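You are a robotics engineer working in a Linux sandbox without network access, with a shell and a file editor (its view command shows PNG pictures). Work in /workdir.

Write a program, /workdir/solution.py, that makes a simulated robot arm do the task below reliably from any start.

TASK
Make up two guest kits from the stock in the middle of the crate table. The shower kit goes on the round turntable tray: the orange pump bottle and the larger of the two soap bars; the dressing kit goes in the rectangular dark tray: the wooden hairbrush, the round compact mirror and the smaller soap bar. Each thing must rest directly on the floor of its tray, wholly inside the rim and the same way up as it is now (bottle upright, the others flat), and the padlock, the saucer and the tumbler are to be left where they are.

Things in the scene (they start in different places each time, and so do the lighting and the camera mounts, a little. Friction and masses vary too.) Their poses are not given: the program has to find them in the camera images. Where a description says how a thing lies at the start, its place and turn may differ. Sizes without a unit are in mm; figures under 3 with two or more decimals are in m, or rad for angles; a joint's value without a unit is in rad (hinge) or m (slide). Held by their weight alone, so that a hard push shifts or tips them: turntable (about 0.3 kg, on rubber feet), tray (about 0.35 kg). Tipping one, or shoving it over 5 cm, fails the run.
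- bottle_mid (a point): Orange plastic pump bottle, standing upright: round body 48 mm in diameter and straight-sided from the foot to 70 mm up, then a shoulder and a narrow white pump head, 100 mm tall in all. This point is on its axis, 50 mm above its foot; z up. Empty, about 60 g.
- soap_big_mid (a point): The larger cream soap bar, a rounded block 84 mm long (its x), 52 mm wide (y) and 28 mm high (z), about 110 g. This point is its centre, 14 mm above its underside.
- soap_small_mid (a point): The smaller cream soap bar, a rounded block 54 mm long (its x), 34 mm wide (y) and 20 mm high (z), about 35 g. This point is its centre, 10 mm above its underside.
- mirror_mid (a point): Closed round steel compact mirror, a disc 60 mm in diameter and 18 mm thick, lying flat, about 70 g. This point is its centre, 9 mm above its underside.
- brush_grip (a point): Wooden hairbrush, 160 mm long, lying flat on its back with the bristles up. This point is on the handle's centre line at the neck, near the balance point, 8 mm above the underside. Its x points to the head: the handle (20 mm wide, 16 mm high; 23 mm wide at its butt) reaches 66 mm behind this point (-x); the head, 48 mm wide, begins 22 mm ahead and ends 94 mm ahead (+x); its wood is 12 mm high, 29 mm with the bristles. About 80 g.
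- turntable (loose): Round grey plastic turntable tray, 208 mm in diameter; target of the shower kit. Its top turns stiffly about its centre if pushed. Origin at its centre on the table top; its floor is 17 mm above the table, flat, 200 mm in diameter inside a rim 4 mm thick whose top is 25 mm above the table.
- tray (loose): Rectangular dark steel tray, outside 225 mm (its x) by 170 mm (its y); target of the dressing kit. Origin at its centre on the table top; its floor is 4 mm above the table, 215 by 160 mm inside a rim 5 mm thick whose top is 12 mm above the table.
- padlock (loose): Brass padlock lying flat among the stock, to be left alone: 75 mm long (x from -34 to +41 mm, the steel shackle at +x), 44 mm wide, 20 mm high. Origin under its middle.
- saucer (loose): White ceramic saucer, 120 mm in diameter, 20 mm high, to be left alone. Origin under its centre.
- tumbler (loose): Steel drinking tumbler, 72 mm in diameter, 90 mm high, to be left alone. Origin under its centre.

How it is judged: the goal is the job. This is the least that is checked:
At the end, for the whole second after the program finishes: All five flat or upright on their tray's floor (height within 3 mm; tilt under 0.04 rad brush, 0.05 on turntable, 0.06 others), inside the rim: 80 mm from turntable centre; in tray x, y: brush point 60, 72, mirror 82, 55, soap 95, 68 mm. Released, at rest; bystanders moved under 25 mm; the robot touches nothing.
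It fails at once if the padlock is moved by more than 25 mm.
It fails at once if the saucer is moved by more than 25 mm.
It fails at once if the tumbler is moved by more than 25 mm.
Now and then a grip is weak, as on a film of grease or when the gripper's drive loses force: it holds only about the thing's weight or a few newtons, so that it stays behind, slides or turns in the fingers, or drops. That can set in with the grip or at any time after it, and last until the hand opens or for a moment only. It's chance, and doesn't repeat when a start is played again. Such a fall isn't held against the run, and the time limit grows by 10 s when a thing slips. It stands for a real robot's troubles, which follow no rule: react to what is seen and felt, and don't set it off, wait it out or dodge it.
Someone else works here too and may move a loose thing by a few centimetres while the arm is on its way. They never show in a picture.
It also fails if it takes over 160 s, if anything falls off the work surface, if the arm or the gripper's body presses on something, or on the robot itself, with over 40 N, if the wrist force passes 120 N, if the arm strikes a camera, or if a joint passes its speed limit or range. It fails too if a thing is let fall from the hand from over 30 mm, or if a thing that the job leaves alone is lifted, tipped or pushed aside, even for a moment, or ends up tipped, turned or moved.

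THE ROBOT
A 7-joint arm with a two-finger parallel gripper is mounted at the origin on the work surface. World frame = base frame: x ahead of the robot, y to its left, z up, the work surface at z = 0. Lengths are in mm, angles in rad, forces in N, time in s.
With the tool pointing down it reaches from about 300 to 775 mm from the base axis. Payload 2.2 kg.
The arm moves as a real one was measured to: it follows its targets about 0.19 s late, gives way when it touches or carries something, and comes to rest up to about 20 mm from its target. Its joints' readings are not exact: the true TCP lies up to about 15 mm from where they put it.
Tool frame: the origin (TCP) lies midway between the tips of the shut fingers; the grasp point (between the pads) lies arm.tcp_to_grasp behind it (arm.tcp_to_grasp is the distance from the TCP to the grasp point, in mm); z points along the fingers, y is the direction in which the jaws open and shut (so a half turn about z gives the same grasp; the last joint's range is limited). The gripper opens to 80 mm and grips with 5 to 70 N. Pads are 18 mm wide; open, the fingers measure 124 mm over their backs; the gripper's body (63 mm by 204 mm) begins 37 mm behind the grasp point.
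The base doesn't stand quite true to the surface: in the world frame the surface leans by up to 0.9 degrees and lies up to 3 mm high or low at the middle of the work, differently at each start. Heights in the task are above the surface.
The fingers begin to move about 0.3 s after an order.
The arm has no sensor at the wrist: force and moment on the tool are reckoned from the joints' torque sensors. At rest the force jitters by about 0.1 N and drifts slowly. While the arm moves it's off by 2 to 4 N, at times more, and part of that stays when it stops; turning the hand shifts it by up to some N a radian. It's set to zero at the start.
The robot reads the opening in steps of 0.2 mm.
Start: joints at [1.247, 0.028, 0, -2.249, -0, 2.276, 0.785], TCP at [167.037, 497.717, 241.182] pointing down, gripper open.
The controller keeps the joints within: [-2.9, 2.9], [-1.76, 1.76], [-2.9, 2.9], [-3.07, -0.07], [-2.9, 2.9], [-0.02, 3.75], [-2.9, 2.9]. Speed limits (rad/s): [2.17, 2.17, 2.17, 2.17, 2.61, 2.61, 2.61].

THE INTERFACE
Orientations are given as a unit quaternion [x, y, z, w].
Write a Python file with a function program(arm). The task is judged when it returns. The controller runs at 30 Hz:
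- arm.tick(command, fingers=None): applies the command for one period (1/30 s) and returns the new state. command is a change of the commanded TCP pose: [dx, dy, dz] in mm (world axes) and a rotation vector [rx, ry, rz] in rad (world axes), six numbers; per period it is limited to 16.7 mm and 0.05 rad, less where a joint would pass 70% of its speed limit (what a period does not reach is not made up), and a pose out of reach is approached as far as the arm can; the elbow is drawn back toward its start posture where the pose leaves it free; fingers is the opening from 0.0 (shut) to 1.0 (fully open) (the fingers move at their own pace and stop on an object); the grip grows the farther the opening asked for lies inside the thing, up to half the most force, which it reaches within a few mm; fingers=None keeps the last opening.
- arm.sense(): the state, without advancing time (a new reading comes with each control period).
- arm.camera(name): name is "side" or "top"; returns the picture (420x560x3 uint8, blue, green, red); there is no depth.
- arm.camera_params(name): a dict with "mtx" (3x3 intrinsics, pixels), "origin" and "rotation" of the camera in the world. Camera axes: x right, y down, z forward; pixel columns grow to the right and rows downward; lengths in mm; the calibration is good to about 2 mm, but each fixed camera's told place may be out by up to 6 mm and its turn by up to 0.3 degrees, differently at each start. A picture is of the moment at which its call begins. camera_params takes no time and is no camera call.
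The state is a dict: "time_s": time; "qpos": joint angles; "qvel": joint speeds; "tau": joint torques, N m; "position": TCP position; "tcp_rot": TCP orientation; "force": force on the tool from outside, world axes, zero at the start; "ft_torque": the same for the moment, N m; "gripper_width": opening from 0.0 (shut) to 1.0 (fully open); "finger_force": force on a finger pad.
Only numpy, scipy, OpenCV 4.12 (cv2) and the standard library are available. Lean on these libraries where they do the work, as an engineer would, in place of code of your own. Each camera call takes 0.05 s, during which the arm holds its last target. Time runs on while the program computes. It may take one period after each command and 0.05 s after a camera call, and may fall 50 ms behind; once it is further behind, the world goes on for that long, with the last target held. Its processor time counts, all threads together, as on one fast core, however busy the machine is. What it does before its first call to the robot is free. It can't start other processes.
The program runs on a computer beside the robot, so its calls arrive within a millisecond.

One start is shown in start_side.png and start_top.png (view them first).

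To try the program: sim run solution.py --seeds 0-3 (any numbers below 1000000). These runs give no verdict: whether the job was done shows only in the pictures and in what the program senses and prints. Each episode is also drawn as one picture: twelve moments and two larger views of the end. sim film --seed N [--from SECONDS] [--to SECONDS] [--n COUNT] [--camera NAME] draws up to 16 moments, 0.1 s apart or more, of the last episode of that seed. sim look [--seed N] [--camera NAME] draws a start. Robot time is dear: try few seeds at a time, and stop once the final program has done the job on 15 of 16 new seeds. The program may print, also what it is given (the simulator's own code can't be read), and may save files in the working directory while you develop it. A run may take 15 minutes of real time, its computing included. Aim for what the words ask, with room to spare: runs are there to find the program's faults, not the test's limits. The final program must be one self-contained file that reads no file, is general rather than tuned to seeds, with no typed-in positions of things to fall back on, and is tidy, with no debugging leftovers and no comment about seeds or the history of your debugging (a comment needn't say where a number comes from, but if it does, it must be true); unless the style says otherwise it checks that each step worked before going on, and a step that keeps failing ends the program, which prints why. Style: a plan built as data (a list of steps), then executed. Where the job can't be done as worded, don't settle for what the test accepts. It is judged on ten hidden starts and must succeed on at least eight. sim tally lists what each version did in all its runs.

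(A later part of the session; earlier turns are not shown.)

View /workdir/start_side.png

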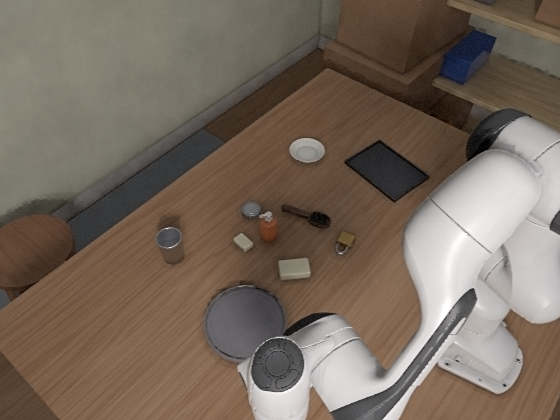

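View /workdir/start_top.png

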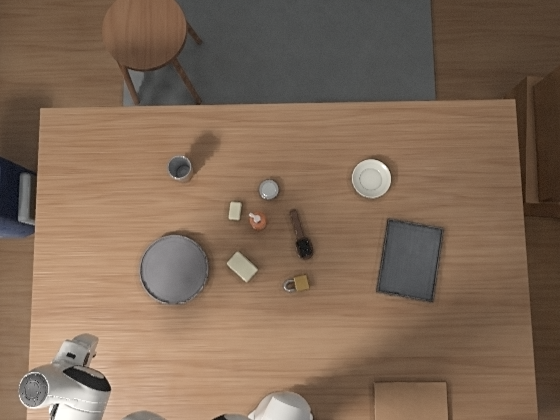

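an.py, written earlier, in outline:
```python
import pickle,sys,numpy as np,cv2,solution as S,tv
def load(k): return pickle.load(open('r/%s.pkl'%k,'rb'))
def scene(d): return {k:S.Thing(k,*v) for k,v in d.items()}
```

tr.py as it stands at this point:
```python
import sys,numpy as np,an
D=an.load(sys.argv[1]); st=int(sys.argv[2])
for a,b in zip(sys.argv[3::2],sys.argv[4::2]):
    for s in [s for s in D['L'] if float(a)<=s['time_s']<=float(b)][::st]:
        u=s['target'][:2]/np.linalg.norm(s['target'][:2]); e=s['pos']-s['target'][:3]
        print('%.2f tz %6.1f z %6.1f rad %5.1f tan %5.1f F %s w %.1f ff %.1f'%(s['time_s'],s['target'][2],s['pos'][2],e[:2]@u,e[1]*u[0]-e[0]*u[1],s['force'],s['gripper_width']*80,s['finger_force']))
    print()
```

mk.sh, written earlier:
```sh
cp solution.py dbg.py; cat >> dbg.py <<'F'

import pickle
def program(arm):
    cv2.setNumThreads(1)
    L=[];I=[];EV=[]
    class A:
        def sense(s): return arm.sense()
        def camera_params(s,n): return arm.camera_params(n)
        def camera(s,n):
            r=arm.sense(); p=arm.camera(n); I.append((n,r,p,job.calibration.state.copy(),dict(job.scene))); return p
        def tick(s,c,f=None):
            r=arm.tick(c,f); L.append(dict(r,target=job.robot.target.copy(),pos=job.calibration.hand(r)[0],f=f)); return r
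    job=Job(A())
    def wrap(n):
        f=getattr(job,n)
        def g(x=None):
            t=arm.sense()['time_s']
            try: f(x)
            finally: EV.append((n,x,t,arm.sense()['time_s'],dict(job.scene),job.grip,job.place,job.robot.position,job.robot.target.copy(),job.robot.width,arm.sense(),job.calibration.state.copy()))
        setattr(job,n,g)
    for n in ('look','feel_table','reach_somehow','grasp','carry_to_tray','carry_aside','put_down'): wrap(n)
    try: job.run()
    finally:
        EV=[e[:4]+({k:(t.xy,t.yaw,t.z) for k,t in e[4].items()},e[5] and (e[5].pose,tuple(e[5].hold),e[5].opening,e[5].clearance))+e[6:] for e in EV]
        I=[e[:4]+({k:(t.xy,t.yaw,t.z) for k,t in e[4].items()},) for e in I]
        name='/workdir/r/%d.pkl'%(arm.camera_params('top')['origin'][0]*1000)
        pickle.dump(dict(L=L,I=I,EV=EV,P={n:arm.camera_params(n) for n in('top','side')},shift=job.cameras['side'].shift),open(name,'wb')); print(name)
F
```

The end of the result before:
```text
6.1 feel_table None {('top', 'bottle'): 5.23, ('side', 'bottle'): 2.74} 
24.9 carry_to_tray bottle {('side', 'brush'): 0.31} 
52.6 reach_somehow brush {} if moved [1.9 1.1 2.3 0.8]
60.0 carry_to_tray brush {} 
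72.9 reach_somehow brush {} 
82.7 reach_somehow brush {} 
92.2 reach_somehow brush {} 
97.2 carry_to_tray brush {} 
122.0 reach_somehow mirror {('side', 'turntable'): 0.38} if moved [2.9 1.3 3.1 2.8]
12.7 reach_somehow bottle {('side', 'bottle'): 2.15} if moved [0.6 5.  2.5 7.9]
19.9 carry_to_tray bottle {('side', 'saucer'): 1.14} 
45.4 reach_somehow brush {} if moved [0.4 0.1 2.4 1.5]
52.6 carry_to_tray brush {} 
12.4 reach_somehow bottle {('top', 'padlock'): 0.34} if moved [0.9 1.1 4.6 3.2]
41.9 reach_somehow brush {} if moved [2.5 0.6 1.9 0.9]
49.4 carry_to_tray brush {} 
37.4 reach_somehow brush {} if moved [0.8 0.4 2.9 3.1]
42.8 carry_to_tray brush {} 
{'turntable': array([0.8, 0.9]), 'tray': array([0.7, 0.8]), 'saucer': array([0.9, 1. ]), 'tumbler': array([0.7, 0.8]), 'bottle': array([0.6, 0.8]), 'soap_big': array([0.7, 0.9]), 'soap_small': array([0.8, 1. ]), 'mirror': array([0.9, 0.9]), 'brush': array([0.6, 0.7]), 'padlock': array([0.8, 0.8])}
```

```bash
cd /workdir; cat > go.sh <<'E'
sh mk.sh; : > o.txt; for s in "$@"; do sim run dbg.py --seeds $s | grep -v '^[0-9]* run$' >> o.txt; done; cat o.txt
E
sh go.sh 5 15 35 23; python3 an.py $(grep -oE 'r/[0-9]+' o.txt | cut -c3-)
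```

```text
seed 5: ran (104.28 s, 3.92 s of it while the program computed)
  peaks (forces smoothed over 0.04 s; joint_speed as a share of its limit): {'wrist_N': 11.29, 'joint_speed': 0.59}
  printed:
     23.7 s  bottle is in the turntable, 18 mm inside the rim
     38.7 s  soap_big is in the turntable, 21 mm inside the rim
     54.5 s  soap_small is in the tray, 27 mm inside the rim
     70.5 s  mirror is in the tray, 21 mm inside the rim
    102.9 s  brush is in the tray, 22 mm inside the rim
    102.9 s  both kits are made up
    /workdir/r/353450.pkl
seed 5 drawn, picture: /workdir/pics/film_13_5.png
seed 15: ran (112.24 s, 3.91 s of it while the program computed)
  peaks (forces smoothed over 0.04 s; joint_speed as a share of its limit): {'wrist_N': 11.35, 'joint_speed': 0.69}
  printed:
     26.3 s  bottle is in the turntable, 29 mm inside the rim
     45.4 s  soap_big is in the turntable, 21 mm inside the rim
     61.4 s  soap_small is in the tray, 24 mm inside the rim
     77.3 s  mirror is in the tray, 19 mm inside the rim
    110.8 s  brush is in the tray, 16 mm inside the rim
    110.8 s  both kits are made up
    /workdir/r/345744.pkl
seed 15 drawn, picture: /workdir/pics/film_14_15.png
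seed 35: ran (157.75 s, 8.12 s of it while the program computed)
  peaks (forces smoothed over 0.04 s; joint_speed as a share of its limit): {'wrist_N': 10.66, 'joint_speed': 0.82}; upsets: ['bottle was moved 22 mm at 4.5 s']
  printed:
      6.8 s  feel_table : moved meanwhile: bottle
     34.2 s  bottle is in the turntable, 22 mm inside the rim
     49.9 s  brush is in the tray, 19 mm inside the rim
     66.6 s  soap_small is in the tray, 20 mm inside the rim
     84.0 s  mirror is in the tray, 19 mm inside the rim
     87.1 s  reach_somehow soap_big: the fingers stopped 151 mm above its underside
     93.5 s  reach_somehow brush: moved meanwhile: brush
    100.0 s  reach brush: moved meanwhile: brush
    126.3 s  reach soap_big: the fingers stopped 246 mm above its underside
    132.4 s  reach soap_big: moved meanwhile: brush
    156.3 s  soap_big is in the turntable, 22 mm inside the rim
    156.3 s  both kits are made up
    /workdir/r/373644.pkl
seed 35 drawn, picture: /workdir/pics/film_15_35.png
seed 23: ran (106.32 s, 3.95 s of it while the program computed)
  peaks (forces smoothed over 0.04 s; joint_speed as a share of its limit): {'wrist_N': 10.73, 'joint_speed': 0.68}; upsets: ['bottle was moved 27 mm at 4.4 s']
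  printed:
      6.1 s  feel_table : moved meanwhile: bottle
     30.9 s  bottle is in the turntable, 24 mm inside the rim
     48.1 s  brush is in the tray, 18 mm inside the rim
     53.8 s  carry_to_tray soap_small: it slipped in the fingers
     73.9 s  soap_small is in the tray, 19 mm inside the rim
     89.3 s  mirror is in the tray, 20 mm inside the rim
    104.9 s  soap_big is in the turntable, 23 mm inside the rim
    104.9 s  both kits are made up
    /workdir/r/356520.pkl
seed 23 drawn, picture: /workdir/pics/film_16_23.png
== 353450 side shift [-0.6 -0.4]
  0.0  3.1 look           None       
  3.2  6.9 feel_table     None       
 10.1  3.6 reach_somehow  bottle     err [0.8 0.2 0.4] clr 50 open 80
 13.7  0.8 grasp          bottle     err [ 1.   0.7 -0.3] w 45.6 F 34.3
 14.5  3.1 carry_to_tray  bottle     
 17.6  2.5 put_down       bottle     err [-2.5  3.1 -3.4]
 20.1  3.7 look           bottle     landed (hand x,y) [ 7.1 -0. ] world [ 3.6 -6.2] yaw -14.9
 23.7  4.5 reach_somehow  soap_big   err [ 0.9 -0.1  0.1] clr 26 open 80
 28.2  0.7 grasp          soap_big   err [ 0.7 -0.1  0.1] w 51.6 F 35.0
 29.0  3.1 carry_to_tray  soap_big   
 32.1  2.3 put_down       soap_big   err [ 0.7 -0.3  3.5]
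 34.4  4.4 look           soap_big   landed (hand x,y) [2.5 1.7] world [-1.7  2.5] yaw -0.2
 38.7  5.5 reach_somehow  soap_small err [1.1 0.1 0. ] clr 17 open 80
 44.2  0.7 grasp          soap_small err [1.6 0.5 0.1] w 53.4 F 34.9
 44.9  3.6 carry_to_tray  soap_small 
 48.5  2.1 put_down       soap_small err [-1.6 -0.7  4.3]
 50.6  3.8 look           soap_small landed (hand x,y) [-1.   0.2] world [-0.4 -1. ] yaw -1.4
 54.5  6.1 reach_somehow  mirror     err [ 0.8 -0.1  0.6] clr 420 open 80
 60.6  0.7 grasp          mirror     err [0.7 0.1 0.6] w 59.0 F 35.0
 61.2  3.2 carry_to_tray  mirror     
 64.4  2.4 put_down       mirror     err [0.9 1.4 1.9]
 66.8  3.7 look           mirror     landed (hand x,y) [-0.   0.7] world [-0.7  0.1] yaw 55.1
 70.5  4.8 reach_somehow  brush      err [ 1.   0.1 -0.2] clr 30 open 80
 75.3  0.8 grasp          brush      err [ 2.2 -0.1  0.2] w 47.5 F 34.9
 76.1  2.1 carry_aside    brush      
 78.2  2.6 put_down       brush      err [-0.9 -0.2 -0.5]
 80.8  4.5 look           brush      landed (hand x,y) [-6.4 -0.8] world [ 2.6 -5.9] yaw 0.9
 85.3  4.7 reach_somehow  brush      err [ 1.2  0.2 -0.1] clr 41 open 54
 90.0  0.8 grasp          brush      err [ 1.9  0.3 -0.1] w 19.8 F 34.6
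 90.8  4.4 carry_to_tray  brush      
 95.2  2.5 put_down       brush      err [ 2.2 -0.3  1.4]
 97.7  5.2 look           brush      landed (hand x,y) [ 4.7 -4.7] world [-3.8  5.4] yaw 0.2
[-0.5  1.7  0.4 -1.3 -0.3 -0.5  0.3  0.8 -0.1 -0.   0.5 -0.6 -0.4 -0.3  0.9]
== 345744 side shift [1.2 0.5]
  0.0  3.2 look           None       
  3.3  7.1 feel_table     None       
 10.4  4.4 reach_somehow  bottle     err [ 0.5 -0.2  0.6] clr 47 open 80
 14.8  0.8 grasp          bottle     err [ 0.8 -0.4  0.1] w 46.3 F 35.0
 15.6  4.8 carry_to_tray  bottle     
 20.4  2.0 put_down       bottle     err [0.5 1.8 3.4]
 22.4  3.8 look           bottle     landed (hand x,y) [-8.7  0.2] world [ 4.1 -7.6] yaw 0.0
 26.3  6.0 reach_somehow  soap_big   err [ 1.1 -0.   0.5] clr 26 open 80
 32.2  0.7 grasp          soap_big   err [ 0.8 -0.4  0.4] w 51.6 F 34.8
 33.0  4.7 carry_to_tray  soap_big   
 37.7  3.2 put_down       soap_big   err [1.7 0.7 1.1]
 40.9  4.5 look           soap_big   landed (hand x,y) [-2.1  3.9] world [-2.3 -3.8] yaw 1.5
 45.4  4.9 reach_somehow  soap_small err [ 1.3 -0.4 -0.1] clr 20 open 68
 50.2  0.8 grasp          soap_small err [ 1.9 -0.1 -0.4] w 33.6 F 34.9
 51.0  4.0 carry_to_tray  soap_small 
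 55.0  2.4 put_down       soap_small err [ 0.5 -2.3 -0.4]
 57.4  4.0 look           soap_small landed (hand x,y) [0.6 4.9] world [ 4.8 -1. ] yaw -2.1
 61.4  5.0 reach_somehow  mirror     err [ 1.2 -0.2  0.1] clr 29 open 80
 66.3  0.7 grasp          mirror     err [ 1.6 -0.3 -0. ] w 59.0 F 35.0
 67.0  3.3 carry_to_tray  mirror     
 70.3  2.7 put_down       mirror     err [-0.5 -0.2  0.1]
 73.0  4.3 look           mirror     landed (hand x,y) [0.5 2.8] world [-2.8  0.7] yaw 49.1
 77.3  4.8 reach_somehow  brush      err [ 1.   0.8 -0.5] clr 11 open 80
 82.1  0.8 grasp          brush      err [1.8 0.2 1.5] w 47.3 F 35.0
 82.9  2.4 carry_aside    brush      
 85.3  2.8 put_down       brush      err [0.8 1.3 3.5]
 88.1  4.0 look           brush      landed (hand x,y) [-0.5  2.4] world [-2.4 -0.7] yaw -0.8
 92.1  5.7 reach_somehow  brush      err [0.9 0.3 0.3] clr 39 open 54
 97.8  0.8 grasp          brush      err [0.9 0.3 0.4] w 19.6 F 34.8
 98.6  5.5 carry_to_tray  brush      
104.1  2.6 put_down       brush      err [ 1.3 -1.3 -0.1]
106.7  4.1 look           brush      landed (hand x,y) [-7.3  0.2] world [-7.3  0.8] yaw -0.0
[ 0.3  1.4  0.6 -1.1 -0.2 -0.5  0.4  0.3  0.5  0.7  0.6  0.1 -0.9  0.1  1.2]
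== 373644 side shift [1.5 2. ]
  0.0  3.5 look           None       
  3.7  3.2 feel_table     None       
  7.2  3.0 look           None       
 10.3  6.8 feel_table     None       
 17.1  4.9 reach_somehow  bottle     err [-0.9  0.   0.3] clr 41 open 80
 21.9  0.8 grasp          bottle     err [ 0.2  0.2 -0.5] w 46.7 F 35.0
 22.8  4.3 carry_to_tray  bottle     
 27.1  2.6 put_down       bottle     err [-1.2  0.  -2.6]
 29.7  4.6 look           bottle     landed (hand x,y) [ 0.7 -0.8] world [0.3 1. ] yaw 29.8
 34.2  5.5 reach_somehow  brush      err [ 1.   0.  -0.1] clr 78 open 54
 39.7  0.8 grasp          brush      err [ 0.6  1.1 -0.1] w 20.0 F 34.2
 40.5  3.2 carry_to_tray  brush      
 43.7  2.5 put_down       brush      err [ 0.9 -1.7  0.7]
 46.2  3.7 look           brush      landed (hand x,y) [ 5.4 -0.1] world [5.3 0.9] yaw 1.0
 49.9  4.7 reach_somehow  soap_small err [ 1.1  0.8 -0. ] clr 19 open 68
 54.6  0.8 grasp          soap_small err [1.9 1.  0.2] w 33.6 F 34.8
 55.4  4.4 carry_to_tray  soap_small 
 59.8  2.7 put_down       soap_small err [0.7 1.  1.1]
 62.5  4.1 look           soap_small landed (hand x,y) [-1.8  0.9] world [-0.6 -1.9] yaw 1.7
 66.6  4.5 reach_somehow  mirror     err [ 1.   0.  -0.1] clr 24 open 80
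 71.1  0.7 grasp          mirror     err [ 1.1  0.3 -0.1] w 59.0 F 35.0
 71.8  5.3 carry_to_tray  mirror     
 77.1  2.7 put_down       mirror     err [0.6 0.9 0.4]
 79.8  4.2 look           mirror     landed (hand x,y) [-0.2 -0.9] world [ 0.9 -0. ] yaw 34.7
 84.0  3.0 reach_somehow  soap_big   err [-31.3   8.1 146.4] clr 18 open 80
 87.5  3.1 look           None       
 90.5  3.0 reach_somehow  brush      err [-86.6  33.4 216.8] clr 32 open 80
 93.9  3.3 look           None       
 97.3  2.7 reach_somehow  brush      err [  8.7  -6.8 134.4] clr 71 open 54
100.4  3.4 look           None       
103.7  7.0 reach_somehow  soap_big   err [-29.9   1.3  -0.6] clr 18 open 80
110.8  0.7 grasp          soap_big   err [-23.6   2.8   0.7] w 52.1 F 34.2
111.5  3.0 carry_aside    soap_big   
114.5  5.0 put_down       soap_big   err [ 3.  -6.8 -0.9]
119.5  4.3 look           soap_big   landed (hand x,y) [19.1  7.4] world [14.3 14.8] yaw -0.3
123.8  2.6 reach_somehow  soap_big   err [ 31.2  -4.4 246.2] clr 27 open 80
126.8  3.2 look           None       
130.0  2.5 reach_somehow  soap_big   err [  1.2   2.5 136.3] clr 27 open 80
132.8  3.1 look           None       
135.9  5.1 reach_somehow  soap_big   err [-1.3  0.3  0. ] clr 27 open 80
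140.9  0.7 grasp          soap_big   err [-0.2 -0.   1.3] w 51.6 F 34.9
141.7  6.0 carry_to_tray  soap_big   
147.6  3.5 put_down       soap_big   err [ 1.1 -2.   3.5]
151.1  5.1 look           soap_big   landed (hand x,y) [-3.3  0.6] world [-2.6  2.1] yaw -0.5
[ 0.2  1.5  0.7 -0.8 -1.1 -0.9  0.1 -0.7  1.3  0.7  0.1  0.3  0.6 -0.7  0.9]
== 356520 side shift [0.1 1.9]
  0.0  2.9 look           None       
  3.0  3.1 feel_table     None       
  6.5  2.8 look           None       
  9.4  5.8 feel_table     None       
 15.2  3.6 reach_somehow  bottle     err [0.9 0.5 0.4] clr 42 open 80
 18.8  0.8 grasp          bottle     err [ 1.3  1.3 -0.3] w 46.7 F 35.0
 19.6  5.1 carry_to_tray  bottle     
 24.7  2.6 put_down       bottle     err [-3.7 -2.5 -1.5]
 27.3  3.7 look           bottle     landed (hand x,y) [ 6.2 -2.8] world [ 4.  -5.6] yaw -5.0
 30.9  5.6 reach_somehow  brush      err [ 0.5  0.1 -0.1] clr 9 open 38
 36.6  0.6 grasp          brush      err [ 0.7 -0.2 -0.1] w 20.0 F 34.1
 37.2  4.6 carry_to_tray  brush      
 41.8  2.5 put_down       brush      err [ 0.6 -0.7  1.1]
 44.3  3.8 look           brush      landed (hand x,y) [6.4 1.9] world [6.6 1.2] yaw 2.2
 48.1  4.3 reach_somehow  soap_small err [ 0.7 -0.2  0.1] clr 32 open 68
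 52.4  0.8 grasp          soap_small err [0.5 0.5 0.2] w 33.8 F 34.7
 53.2  0.6 carry_to_tray  soap_small 
 54.8  3.4 look           None       
 58.2  4.3 reach_somehow  soap_small err [ 0.8 -0.2 -0. ] clr 33 open 68
 62.5  0.8 grasp          soap_small err [ 0.5  0.1 -0. ] w 33.6 F 35.0
 63.3  4.0 carry_to_tray  soap_small 
 67.3  2.5 put_down       soap_small err [-0.6 -0.5  0.6]
 69.8  4.2 look           soap_small landed (hand x,y) [1.2 4.1] world [ 4.  -1.7] yaw -1.1
 73.9  4.5 reach_somehow  mirror     err [ 1.1 -0.   0. ] clr 34 open 80
 78.5  0.7 grasp          mirror     err [ 1.5 -0.1  0.2] w 59.0 F 35.0
 79.1  3.5 carry_to_tray  mirror     
 82.7  2.6 put_down       mirror     err [ 0.3 -0.4  0.7]
 85.2  4.1 look           mirror     landed (hand x,y) [-1.3  2.6] world [2.7 1. ] yaw 50.1
 89.3  4.7 reach_somehow  soap_big   err [ 0.9  0.3 -0. ] clr 5 open 62
 94.1  0.6 grasp          soap_big   err [0.7 0.4 0.1] w 51.6 F 34.9
 94.7  3.4 carry_to_tray  soap_big   
 98.0  2.4 put_down       soap_big   err [ 0.1  1.5 -1.4]
100.4  4.5 look           soap_big   landed (hand x,y) [-1.  1.] world [ 0.  -1.4] yaw 2.0
[-0.6  1.6  0.3 -1.1 -0.1 -0.5  0.1 -0.2  0.6 -0.4  0.1 -0.3  1.1  0.1 -0.6]
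```

```bash
cd /workdir; python3 an.py 373644 >/dev/null; python3 - <<'E'
import an,numpy as np
from scipy.spatial.transform import Rotation as R
np.set_printoptions(precision=2)
D=an.load('373644')
for a,b in ((83.5,87.3),(103.7,111),(119,127)):
  for s in [s for s in D['L'] if a<s['time_s']<b][::9]:
    t=s['target']; e=(R.from_euler('xyz',[np.pi,t[4],t[3]])*R.from_quat(s['tcp_rot']).inv()).as_rotvec()
    print('%.1f'%s['time_s'],t.round(2),(s['pos']-t[:3]).round(),e,s['qpos'],s['force'].round())
  print()
E
python3 tr.py 356520 2 52.9 55
```

View /workdir/m.png

```text
84.1 [260.   0. 300.   0.   0.] [6. 4. 0.] [-0.01  0.02 -0.01] [ 0.05 -0.97 -0.05 -2.89 -0.03  1.95  0.81] [-2.  3. -1.]
84.4 [268.3   -2.08 297.     0.01   0.01] [-2.  6.  3.] [-0.01  0.03 -0.01] [ 0.05 -0.97 -0.05 -2.89 -0.03  1.95  0.81] [-3.  3. -1.]
84.7 [326.79 -16.7  275.87   0.07   0.09] [-53.  16.  18.] [-0.01  0.1   0.05] [ 0.05 -0.91 -0.06 -2.88 -0.05  1.98  0.8 ] [-6.  4.  1.]
85.0 [412.68 -38.18 244.83   0.15   0.21] [-76.  22.  38.] [-0.03  0.16  0.07] [ 0.05 -0.59 -0.1  -2.7  -0.06  2.06  0.71] [-5.  2. -0.]
85.3 [513.77 -63.46 208.31   0.25   0.36] [-80.  24.  50.] [-0.04  0.19  0.08] [ 0.05 -0.16 -0.12 -2.37 -0.07  2.05  0.59] [-3.  2.  1.]
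85.6 [620.73 -90.2  169.66   0.36   0.51] [-91.  26.  36.] [-0.04  0.16  0.1 ] [ 0.03  0.28 -0.12 -1.94 -0.09  1.9   0.48] [-1.  2.  1.]
85.9 [ 695.01 -108.78  142.82    0.43    0.61] [-92.  25.  25.] [-0.05  0.14  0.1 ] [ 0.02  0.63 -0.12 -1.5  -0.13  1.7   0.4 ] [-1.  3.  1.]
86.2 [ 702.81 -110.73  140.      0.44    0.62] [-54.  17.  10.] [-0.03  0.1   0.07] [ 0.01  0.86 -0.12 -1.14 -0.14  1.54  0.35] [-0.  1.  1.]
86.5 [ 702.81 -110.73  140.      0.44    0.62] [-44.  17.  11.] [-0.02  0.1   0.06] [ 0.    0.91 -0.12 -1.06 -0.14  1.51  0.34] [-1.  3.  1.]
86.9 [ 702.81 -110.73  128.      0.44    0.62] [-39.  15.  29.] [-0.02  0.09  0.06] [-0.    0.95 -0.13 -0.97 -0.14  1.45  0.33] [-2.  3. -0.]
87.2 [ 671.47 -102.58  151.36    0.44    0.62] [ -5.  -4. -14.] [-0.02  0.01  0.06] [-0.02  1.17 -0.14 -0.65 -0.14  1.26  0.28] [3. 2. 1.]

103.8 [260.   0. 300.   0.   0.] [18. -9. -8.] [-0.1  -0.17  0.06] [-0.12 -0.73  0.02 -2.75  0.11  1.85  0.7 ] [-2.  3. -1.]
104.0 [268.3   -2.08 297.     0.01   0.01] [ 2. -6. -5.] [-0.1  -0.17  0.07] [-0.12 -0.75  0.02 -2.76  0.11  1.83  0.7 ] [ 0.  2. -0.]
104.3 [326.8  -16.72 275.89   0.07   0.09] [-51.   7.  13.] [-0.1  -0.1   0.13] [-0.12 -0.71  0.01 -2.75  0.1   1.84  0.7 ] [-4.  1.  0.]
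104.7 [412.7  -38.23 244.89   0.15   0.21] [-76.  14.  31.] [-0.08 -0.06  0.17] [-0.11 -0.41 -0.   -2.55  0.06  1.87  0.66] [-2.  2. -0.]
105.0 [513.82 -63.55 208.4    0.25   0.35] [-79.  16.  31.] [-0.06 -0.04  0.19] [-0.11  0.02 -0.   -2.2  -0.    1.82  0.61] [-1.  2.  2.]
105.2 [620.8  -90.33 169.79   0.35   0.5 ] [-98.  20.  28.] [-0.05 -0.04  0.22] [-0.11  0.42 -0.   -1.76 -0.07  1.64  0.56] [0. 3. 0.]
105.5 [ 695.38 -109.01  142.87    0.43    0.61] [-115.   23.   24.] [-0.04 -0.05  0.24] [-0.09  0.73 -0.01 -1.33 -0.12  1.43  0.5 ] [2. 2. 2.]
105.8 [ 703.34 -111.    140.      0.43    0.62] [-87.  15.   6.] [-0.02 -0.09  0.22] [-0.08  0.99 -0.03 -0.95 -0.15  1.26  0.46] [ 1.  1. -1.]
106.2 [ 703.34 -111.    140.      0.43    0.62] [-71.  15.  17.] [-0.01 -0.06  0.22] [-0.07  1.04 -0.04 -0.82 -0.15  1.21  0.45] [ 1.  2. -1.]
106.5 [ 703.34 -111.    130.67    0.43    0.62] [-66.  11.  29.] [-0.01 -0.06  0.21] [-0.06  1.08 -0.07 -0.76 -0.14  1.18  0.43] [-0.  4.  0.]
106.8 [ 703.34 -111.     99.67    0.43    0.62] [-49.   1.  33.] [-0.01 -0.04  0.13] [-0.02  1.21 -0.2  -0.58 -0.07  1.19  0.32] [1. 1. 0.]
107.2 [ 703.34 -111.     66.67    0.43    0.62] [-35.   7.  28.] [ 0.   -0.    0.05] [ 0.01  1.31 -0.24 -0.51 -0.06  1.25  0.28] [3. 4. 3.]
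107.5 [ 703.34 -111.     37.14    0.43    0.62] [-30.   3.  27.] [0.   0.02 0.02] [ 0.01  1.36 -0.26 -0.5  -0.04  1.32  0.26] [2. 2. 1.]
107.8 [ 703.34 -111.     20.42    0.43    0.62] [-29.   2.  19.] [0.   0.03 0.01] [ 0.01  1.39 -0.27 -0.5  -0.03  1.36  0.26] [1. 2. 1.]
108.0 [ 703.34 -111.     11.44    0.43    0.62] [-28.   2.  17.] [0.   0.03 0.  ] [ 0.01  1.41 -0.28 -0.49 -0.03  1.38  0.26] [2. 3. 1.]
108.3 [ 703.34 -111.      6.25    0.43    0.62] [-28.   2.  17.] [ 0.    0.04 -0.  ] [ 0.01  1.42 -0.28 -0.49 -0.02  1.39  0.25] [2. 2. 1.]
108.7 [ 703.34 -111.      1.45    0.43    0.62] [-28.   2.  19.] [ 0.    0.04 -0.  ] [ 0.02  1.42 -0.28 -0.49 -0.02  1.4   0.25] [1. 3. 2.]
109.0 [ 703.34 -111.     -3.35    0.43    0.62] [-28.   2.  21.] [ 0.    0.04 -0.01] [ 0.02  1.43 -0.29 -0.49 -0.02  1.4   0.25] [2. 4. 1.]
109.2 [ 703.34 -111.     -8.15    0.43    0.62] [-29.   2.  22.] [ 0.    0.04 -0.01] [ 0.02  1.43 -0.29 -0.49 -0.02  1.41  0.25] [3. 3. 1.]
109.5 [ 703.34 -111.    -12.95    0.43    0.62] [-29.   2.  24.] [ 0.    0.04 -0.01] [ 0.02  1.44 -0.29 -0.49 -0.02  1.41  0.25] [2. 2. 2.]
109.8 [ 703.34 -111.    -17.75    0.43    0.62] [-29.   2.  26.] [ 0.    0.04 -0.01] [ 0.02  1.44 -0.29 -0.49 -0.02  1.41  0.25] [2. 3. 3.]
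110.2 [ 703.34 -111.    -22.55    0.43    0.62] [-30.   2.  28.] [ 0.    0.04 -0.01] [ 0.02  1.44 -0.29 -0.49 -0.02  1.42  0.25] [1. 3. 1.]
110.5 [ 703.34 -111.    -27.35    0.43    0.62] [-30.   2.  31.] [ 0.    0.04 -0.01] [ 0.02  1.45 -0.29 -0.49 -0.02  1.42  0.25] [1. 2. 4.]
110.8 [ 703.34 -111.      8.48    0.43    0.62] [-30.   2.  -5.] [ 0.    0.04 -0.01] [ 0.02  1.45 -0.29 -0.49 -0.02  1.42  0.25] [0. 2. 4.]

119.0 [673.34 -81.     8.19   0.43   0.62] [-0. -0. -5.] [ 0.    0.03 -0.  ] [ 0.02  1.49 -0.21 -0.41 -0.07  1.37  0.31] [-1.  3.  3.]
119.3 [673.34 -81.     8.19   0.43   0.62] [ 2. -5. -4.] [ 0.    0.05 -0.  ] [ 0.01  1.53 -0.21 -0.33 -0.07  1.35  0.3 ] [3. 0. 5.]
119.6 [673.34 -81.    14.19   0.43   0.62] [  2.  -6. -10.] [-0.    0.05 -0.  ] [ 0.    1.54 -0.21 -0.3  -0.07  1.34  0.3 ] [3. 1. 1.]
119.9 [673.34 -81.    48.59   0.43   0.62] [ -3.   1. -38.] [-0.    0.03 -0.  ] [ 0.    1.55 -0.21 -0.27 -0.07  1.3   0.3 ] [ 2.  4. -1.]
120.2 [673.34 -81.    90.59   0.43   0.62] [ -1.   2. -46.] [ 0.    0.03 -0.  ] [ 0.    1.53 -0.21 -0.22 -0.08  1.23  0.29] [ 2.  4. -1.]
120.5 [673.34 -81.   132.59   0.43   0.62] [  1.   1. -43.] [ 0.    0.03 -0.  ] [ 0.    1.47 -0.2  -0.21 -0.09  1.16  0.27] [ 2.  1. -1.]
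120.8 [673.17 -80.97 140.06   0.43   0.62] [  1.   1. -15.] [ 0.    0.03 -0.  ] [ 0.    1.43 -0.2  -0.2  -0.1   1.11  0.26] [ 3.  2. -0.]
121.1 [641.99 -74.86 152.14   0.4    0.57] [ 19.  -5. -20.] [ 0.01 -0.05 -0.  ] [-0.01  1.46 -0.19 -0.13 -0.1   1.03  0.27] [ 2.  3. -2.]
121.4 [542.72 -55.4  190.56   0.3    0.42] [116. -21. -37.] [ 0.04 -0.15  0.  ] [-0.04  1.45 -0.13 -0.08 -0.09  0.98  0.37] [ 1.  2. -2.]
121.7 [438.92 -35.06 230.74   0.19   0.27] [225. -30. -13.] [-0.01 -0.22  0.03] [-0.07  1.35 -0.06 -0.06 -0.03  0.94  0.51] [ 0.  1. -3.]
122.0 [349.65 -17.57 265.3    0.09   0.13] [316. -38.  25.] [-0.06 -0.27  0.04] [-0.09  1.24 -0.01 -0.06  0.03  0.9   0.64] [-1.  0. -1.]
122.3 [279.58  -3.84 292.42   0.02   0.03] [383. -44.  63.] [-0.1  -0.29  0.04] [-0.11  1.15  0.01 -0.06  0.08  0.88  0.74] [-0.  1. -2.]
122.6 [260.08  -0.02 299.97   0.     0.  ] [395. -44. 104.] [-0.12 -0.27  0.07] [-0.11  1.08  0.02 -0.06  0.11  0.87  0.81] [-1.  0. -0.]
122.9 [260.   0. 300.   0.   0.] [394. -43. 110.] [-0.12 -0.26  0.07] [-0.11  1.07  0.02 -0.06  0.11  0.86  0.82] [-1.  2. -3.]
124.0 [261.86  -0.39 299.27   0.     0.  ] [386. -42. 111.] [-0.12 -0.28  0.07] [-0.11  1.06  0.02 -0.06  0.12  0.84  0.82] [ 2.  2. -1.]
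124.3 [301.63  -8.71 283.56   0.04   0.  ] [318. -33. 148.] [-0.12 -0.36  0.11] [-0.12  1.03  0.01 -0.06  0.14  0.73  0.82] [ 1.  0. -1.]
124.7 [380.92 -25.29 252.25   0.13   0.  ] [219. -23. 190.] [-0.09 -0.42  0.15] [-0.12  1.01 -0.03 -0.06  0.15  0.66  0.76] [-1.  2.  3.]
125.0 [475.44 -45.07 214.93   0.23   0.  ] [155. -17. 182.] [-0.07 -0.43  0.2 ] [-0.12  0.99 -0.04 -0.24  0.11  0.81  0.67] [-0.  2.  2.]
125.2 [581.27 -67.2  173.15   0.34   0.  ] [ 75.  -5. 172.] [-0.02 -0.42  0.22] [-0.12  1.01  0.02 -0.36  0.01  0.95  0.56] [-0. -0.  1.]
125.5 [657.01 -83.05 143.24   0.42   0.  ] [ 28.  -0. 132.] [ 0.   -0.39  0.19] [-0.12  1.09 -0.01 -0.4  -0.    1.1   0.44] [-1.  1. -0.]
125.8 [665.21 -84.76 140.     0.43   0.  ] [ 29.  -3. 107.] [ 0.02 -0.38  0.15] [-0.11  1.11 -0.04 -0.43 -0.    1.17  0.38] [0. 2. 2.]
126.2 [665.21 -84.76 139.67   0.43   0.  ] [ 30.  -4. 107.] [ 0.02 -0.37  0.15] [-0.1   1.11 -0.04 -0.43 -0.    1.17  0.38] [-0.  2.  2.]
126.5 [696.38 -89.21 246.22   0.43   0.  ] [ 1. -1.  3.] [ 0.02 -0.36  0.15] [-0.1   1.07 -0.05 -0.51 -0.    1.21  0.38] [-1.  3.  0.]
126.8 [696.36 -89.21 246.22   0.43   0.  ] [-1. -1.  4.] [ 0.02 -0.37  0.15] [-0.1   1.05 -0.05 -0.53 -0.    1.22  0.37] [-2.  2. -1.]

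52.92 tz    5.3 z    0.2 rad   0.4 tan   0.7 F [-7.7 -7.4  3. ] w 45.8 ff 0.2
52.99 tz    5.3 z    0.2 rad   0.4 tan   0.6 F [-7.7 -7.1  3.2] w 39.2 ff 0.2
53.06 tz    5.3 z    0.2 rad   0.4 tan   0.6 F [-7.7 -7.2  2.8] w 33.8 ff 34.7
53.12 tz    5.3 z    0.2 rad   0.4 tan   0.5 F [-8.2 -7.5  3.5] w 33.8 ff 34.7
53.19 tz    5.7 z    0.2 rad   0.4 tan   0.5 F [-7.8 -7.4  3.4] w 33.8 ff 34.7
53.26 tz    7.7 z    0.2 rad   0.4 tan   0.5 F [-6.9 -7.9  2.6] w 33.8 ff 6.6
53.33 tz   11.3 z    0.3 rad  -1.0 tan   0.4 F [-6.9 -6.5  1.7] w 33.8 ff 1.2
53.39 tz   16.5 z    1.1 rad  -2.6 tan   0.3 F [-7.1 -7.2  0.4] w 33.8 ff 1.1
53.46 tz   22.5 z    3.1 rad  -3.4 tan   0.2 F [-6.9 -6.7 -0.8] w 33.8 ff 1.0
53.52 tz   28.5 z    6.2 rad  -3.1 tan  -0.1 F [-7.6 -7.9 -3. ] w 33.8 ff 1.0
53.59 tz   34.5 z   10.8 rad  -1.8 tan  -0.3 F [-8.2 -7.4 -3.6] w 33.8 ff 1.0
53.66 tz   40.5 z   16.1 rad  -0.3 tan  -0.6 F [-8.3 -6.3 -2.8] w 33.8 ff 1.0
53.73 tz   46.5 z   21.9 rad   0.6 tan  -1.2 F [-8.  -7.8 -2.2] w 30.6 ff 0.0
53.79 tz   25.0 z   28.2 rad   0.3 tan  -0.1 F [-8.9 -6.6 -0.8] w 26.3 ff 0.0
53.86 tz   25.0 z   34.8 rad   0.9 tan  -0.2 F [-8.6 -7.5 -0.8] w 25.4 ff 0.0
53.92 tz   25.0 z   38.2 rad   1.2 tan  -0.2 F [-7.6 -8.2  0.4] w 25.0 ff 0.0
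53.99 tz   25.0 z   36.8 rad  -1.0 tan  -0.1 F [-8.  -7.2 -0.3] w 25.0 ff 0.0
54.06 tz   25.0 z   34.4 rad  -3.8 tan  -0.1 F [-6.2 -6.7  0.1] w 25.0 ff 0.0
54.12 tz   25.0 z   32.2 rad  -5.7 tan  -0.1 F [-5.7 -8.1 -0.9] w 25.0 ff 0.0
54.19 tz   25.0 z   30.7 rad  -6.8 tan  -0.0 F [-6.6 -7.2 -0.1] w 25.0 ff 0.0
54.26 tz   25.0 z   29.9 rad  -7.3 tan   0.0 F [-6.7 -6.7 -0.7] w 25.0 ff 0.0
54.33 tz   25.0 z   29.7 rad  -7.5 tan   0.0 F [-6.6 -6.7  0.2] w 25.0 ff 0.0
54.39 tz   25.0 z   29.7 rad  -7.5 tan   0.0 F [-6.7 -6.6  0.6] w 25.0 ff 0.0
54.46 tz   25.0 z   29.7 rad  -7.5 tan  -0.0 F [-6.6 -6.8  0.2] w 25.0 ff 0.0
54.52 tz   25.0 z   29.7 rad  -7.5 tan  -0.0 F [-6.5 -6.4 -0.1] w 28.4 ff 0.0
54.59 tz   25.0 z   29.6 rad  -7.5 tan  -0.1 F [-6.7 -6.7 -0.2] w 34.2 ff 0.0
54.66 tz   25.0 z   29.6 rad  -7.5 tan  -0.0 F [-6.9 -6.6  0.3] w 40.5 ff 0.0
54.73 tz   25.0 z   29.6 rad  -7.5 tan   0.0 F [-6.9 -7.1 -0.2] w 44.7 ff 0.0
54.79 tz   25.4 z   29.6 rad  -7.5 tan   0.1 F [-6.5 -7.4 -0.3] w 45.6 ff 0.0
54.86 tz   27.4 z   29.6 rad  -7.5 tan   0.2 F [-6.6 -7.6 -0.6] w 46.0 ff 0.0
54.92 tz   31.0 z   29.6 rad  -7.5 tan   0.2 F [-6.2 -7.2 -0.2] w 46.0 ff 0.0
54.99 tz   36.2 z   29.6 rad  -7.6 tan   0.1 F [-6.5 -7.6  0.1] w 46.0 ff 0.0
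```

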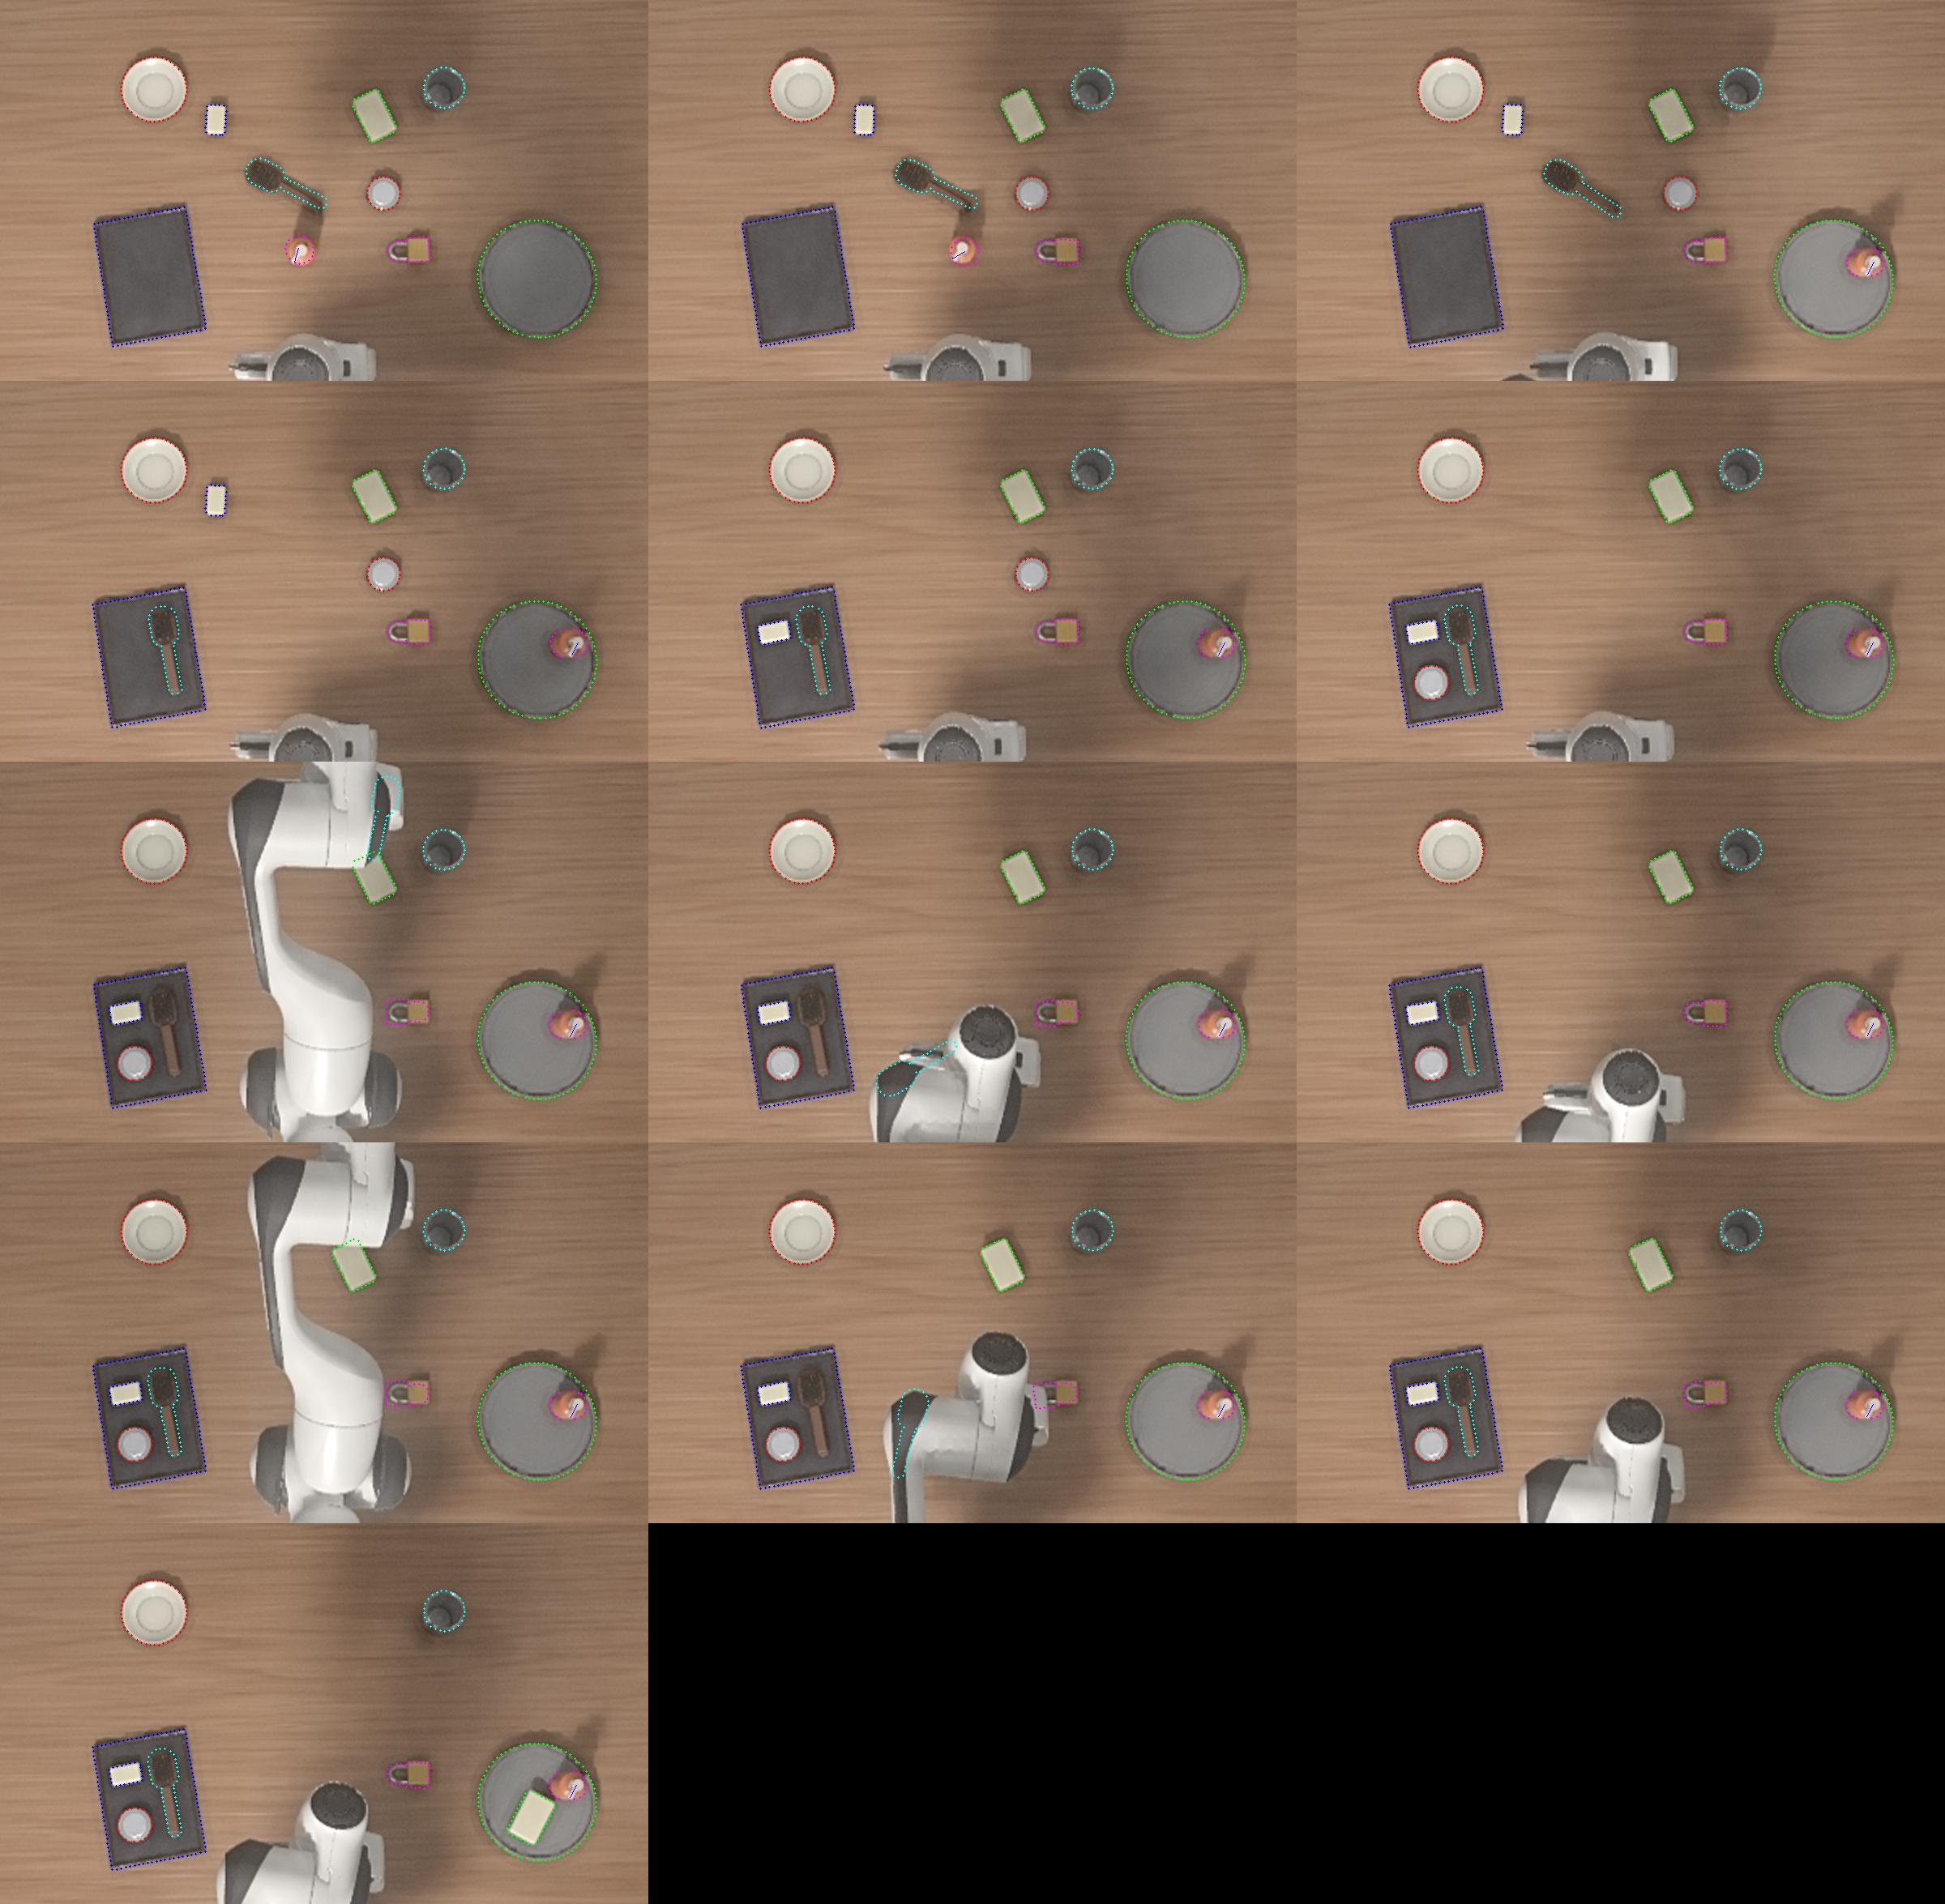

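```bash
cd /workdir; cat > sag.py <<'E'
import an,glob,numpy as np,solution as S,cv2
from scipy import optimize
np.set_printoptions(precision=2)
OB=[]
for f in glob.glob('r/*.pkl'):
    D=an.load(f[2:-4]); c=S.Calibration(D['P']['top']['origin']); cam=S.Camera(D['P']['top'],c); ob=[]; u0=c.update
    def up(p,m,s): ob.append(('cap',rd,m)); return u0(p,m,s)
    c.update=up; miss=0
    for n,rd,im,st,_ in D['I']:
        if n=='top': miss+=not c.see_cap(cam,im,rd)
    for e in D['EV']:
        if e[0]=='reach_somehow' and e[1]!='bottle' and abs(e[7][2])<3 and e[5][1][4]==0: ob.append(('t',e[10],0))
    print(f,len(ob),'cap missed',miss); OB.append((D['P']['top'],ob))
def nll(sag,prior=None,show=False):
    tot=0;M=[]
    for P,ob in OB:
        c=S.Calibration(P['origin']); c.SAG=sag; cam=S.Camera(P,c)
        f=lambda x:np.concatenate([(cam.pixels(c.cap(rd,x)).mean(0)-m)/.3 if k=='cap' else c.hand(rd,x)[0][2:]/.8 for k,rd,m in ob])
        r=f(c.state); J=np.column_stack([f(s)-r for s in np.diag(c.PRIOR*.01)])*100; C=J@J.T+np.eye(len(r)); a=np.linalg.solve(C,r); tot+=r@a; M.append(-J.T@a); 
        if show: print('resid rms',a.std().round(2),'touch',a[[-1,-2,-3]]*.8)
    return round(tot,1),np.mean(M,0),np.std(M,0)
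for s in (0,1e-4,1.5e-4,2e-4,2.5e-4,3e-4): print(s,*nll(s))
nll(2e-4,show=True)
E
python3 sag.py
```

```text
r/364693.pkl 21 cap missed 0
r/349831.pkl 21 cap missed 0
r/356520.pkl 26 cap missed 0
r/345744.pkl 23 cap missed 0
r/353450.pkl 24 cap missed 0
r/360970.pkl 21 cap missed 0
r/341467.pkl 31 cap missed 0
r/373644.pkl 35 cap missed 0
0 139.3 [-0.13  2.06  0.62 -1.25 -0.31 -0.32  0.28  0.34  0.27  0.15  0.13 -0.17  0.82  0.43  0.6 ] [0.38 0.16 0.21 0.18 0.18 0.12 0.5  0.58 0.6  0.74 0.49 0.28 0.69 0.61 0.55]
0.0001 138.8 [-0.06  1.59  0.55 -1.16 -0.31 -0.53  0.53  0.32  0.66  0.18  0.3  -0.12  0.15 -0.34  0.5 ] [0.34 0.14 0.26 0.2  0.25 0.12 0.53 0.55 0.54 0.73 0.5  0.24 0.76 0.66 0.5 ]
0.00015 164.5 [-0.02  1.35  0.51 -1.12 -0.31 -0.63  0.66  0.31  0.86  0.2   0.38 -0.09 -0.19 -0.73  0.46] [0.32 0.14 0.29 0.24 0.29 0.14 0.56 0.54 0.53 0.72 0.51 0.22 0.79 0.7  0.48]
0.0002 207.3 [ 0.02  1.11  0.48 -1.08 -0.3  -0.74  0.79  0.29  1.06  0.22  0.46 -0.07 -0.52 -1.11  0.41] [0.3  0.16 0.32 0.29 0.33 0.17 0.59 0.52 0.53 0.73 0.53 0.21 0.83 0.73 0.46]
0.00025 267.5 [ 0.06  0.86  0.44 -1.03 -0.3  -0.84  0.91  0.28  1.26  0.24  0.55 -0.04 -0.86 -1.49  0.36] [0.29 0.19 0.35 0.34 0.37 0.2  0.62 0.51 0.55 0.73 0.56 0.19 0.87 0.77 0.45]
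0.0003 344.9 [ 0.1   0.62  0.41 -0.99 -0.3  -0.94  1.04  0.27  1.46  0.26  0.64 -0.02 -1.2  -1.87  0.31] [0.28 0.22 0.38 0.39 0.41 0.24 0.66 0.5  0.57 0.74 0.6  0.18 0.9  0.8  0.44]
resid rms 0.51 touch [ 0.67 -0.94  0.04]
resid rms 0.42 touch [ 0.41 -0.31 -0.24]
resid rms 0.42 touch [ 0.01 -0.1   0.1 ]
resid rms 0.53 touch [-0.02  0.09 -0.58]
resid rms 0.41 touch [-0.16 -0.23  0.72]
resid rms 0.7 touch [-0.42 -0.12  0.4 ]
resid rms 0.46 touch [ 0.04 -0.25 -0.55]
resid rms 0.85 touch [-0.68  0.14 -0.02]
```

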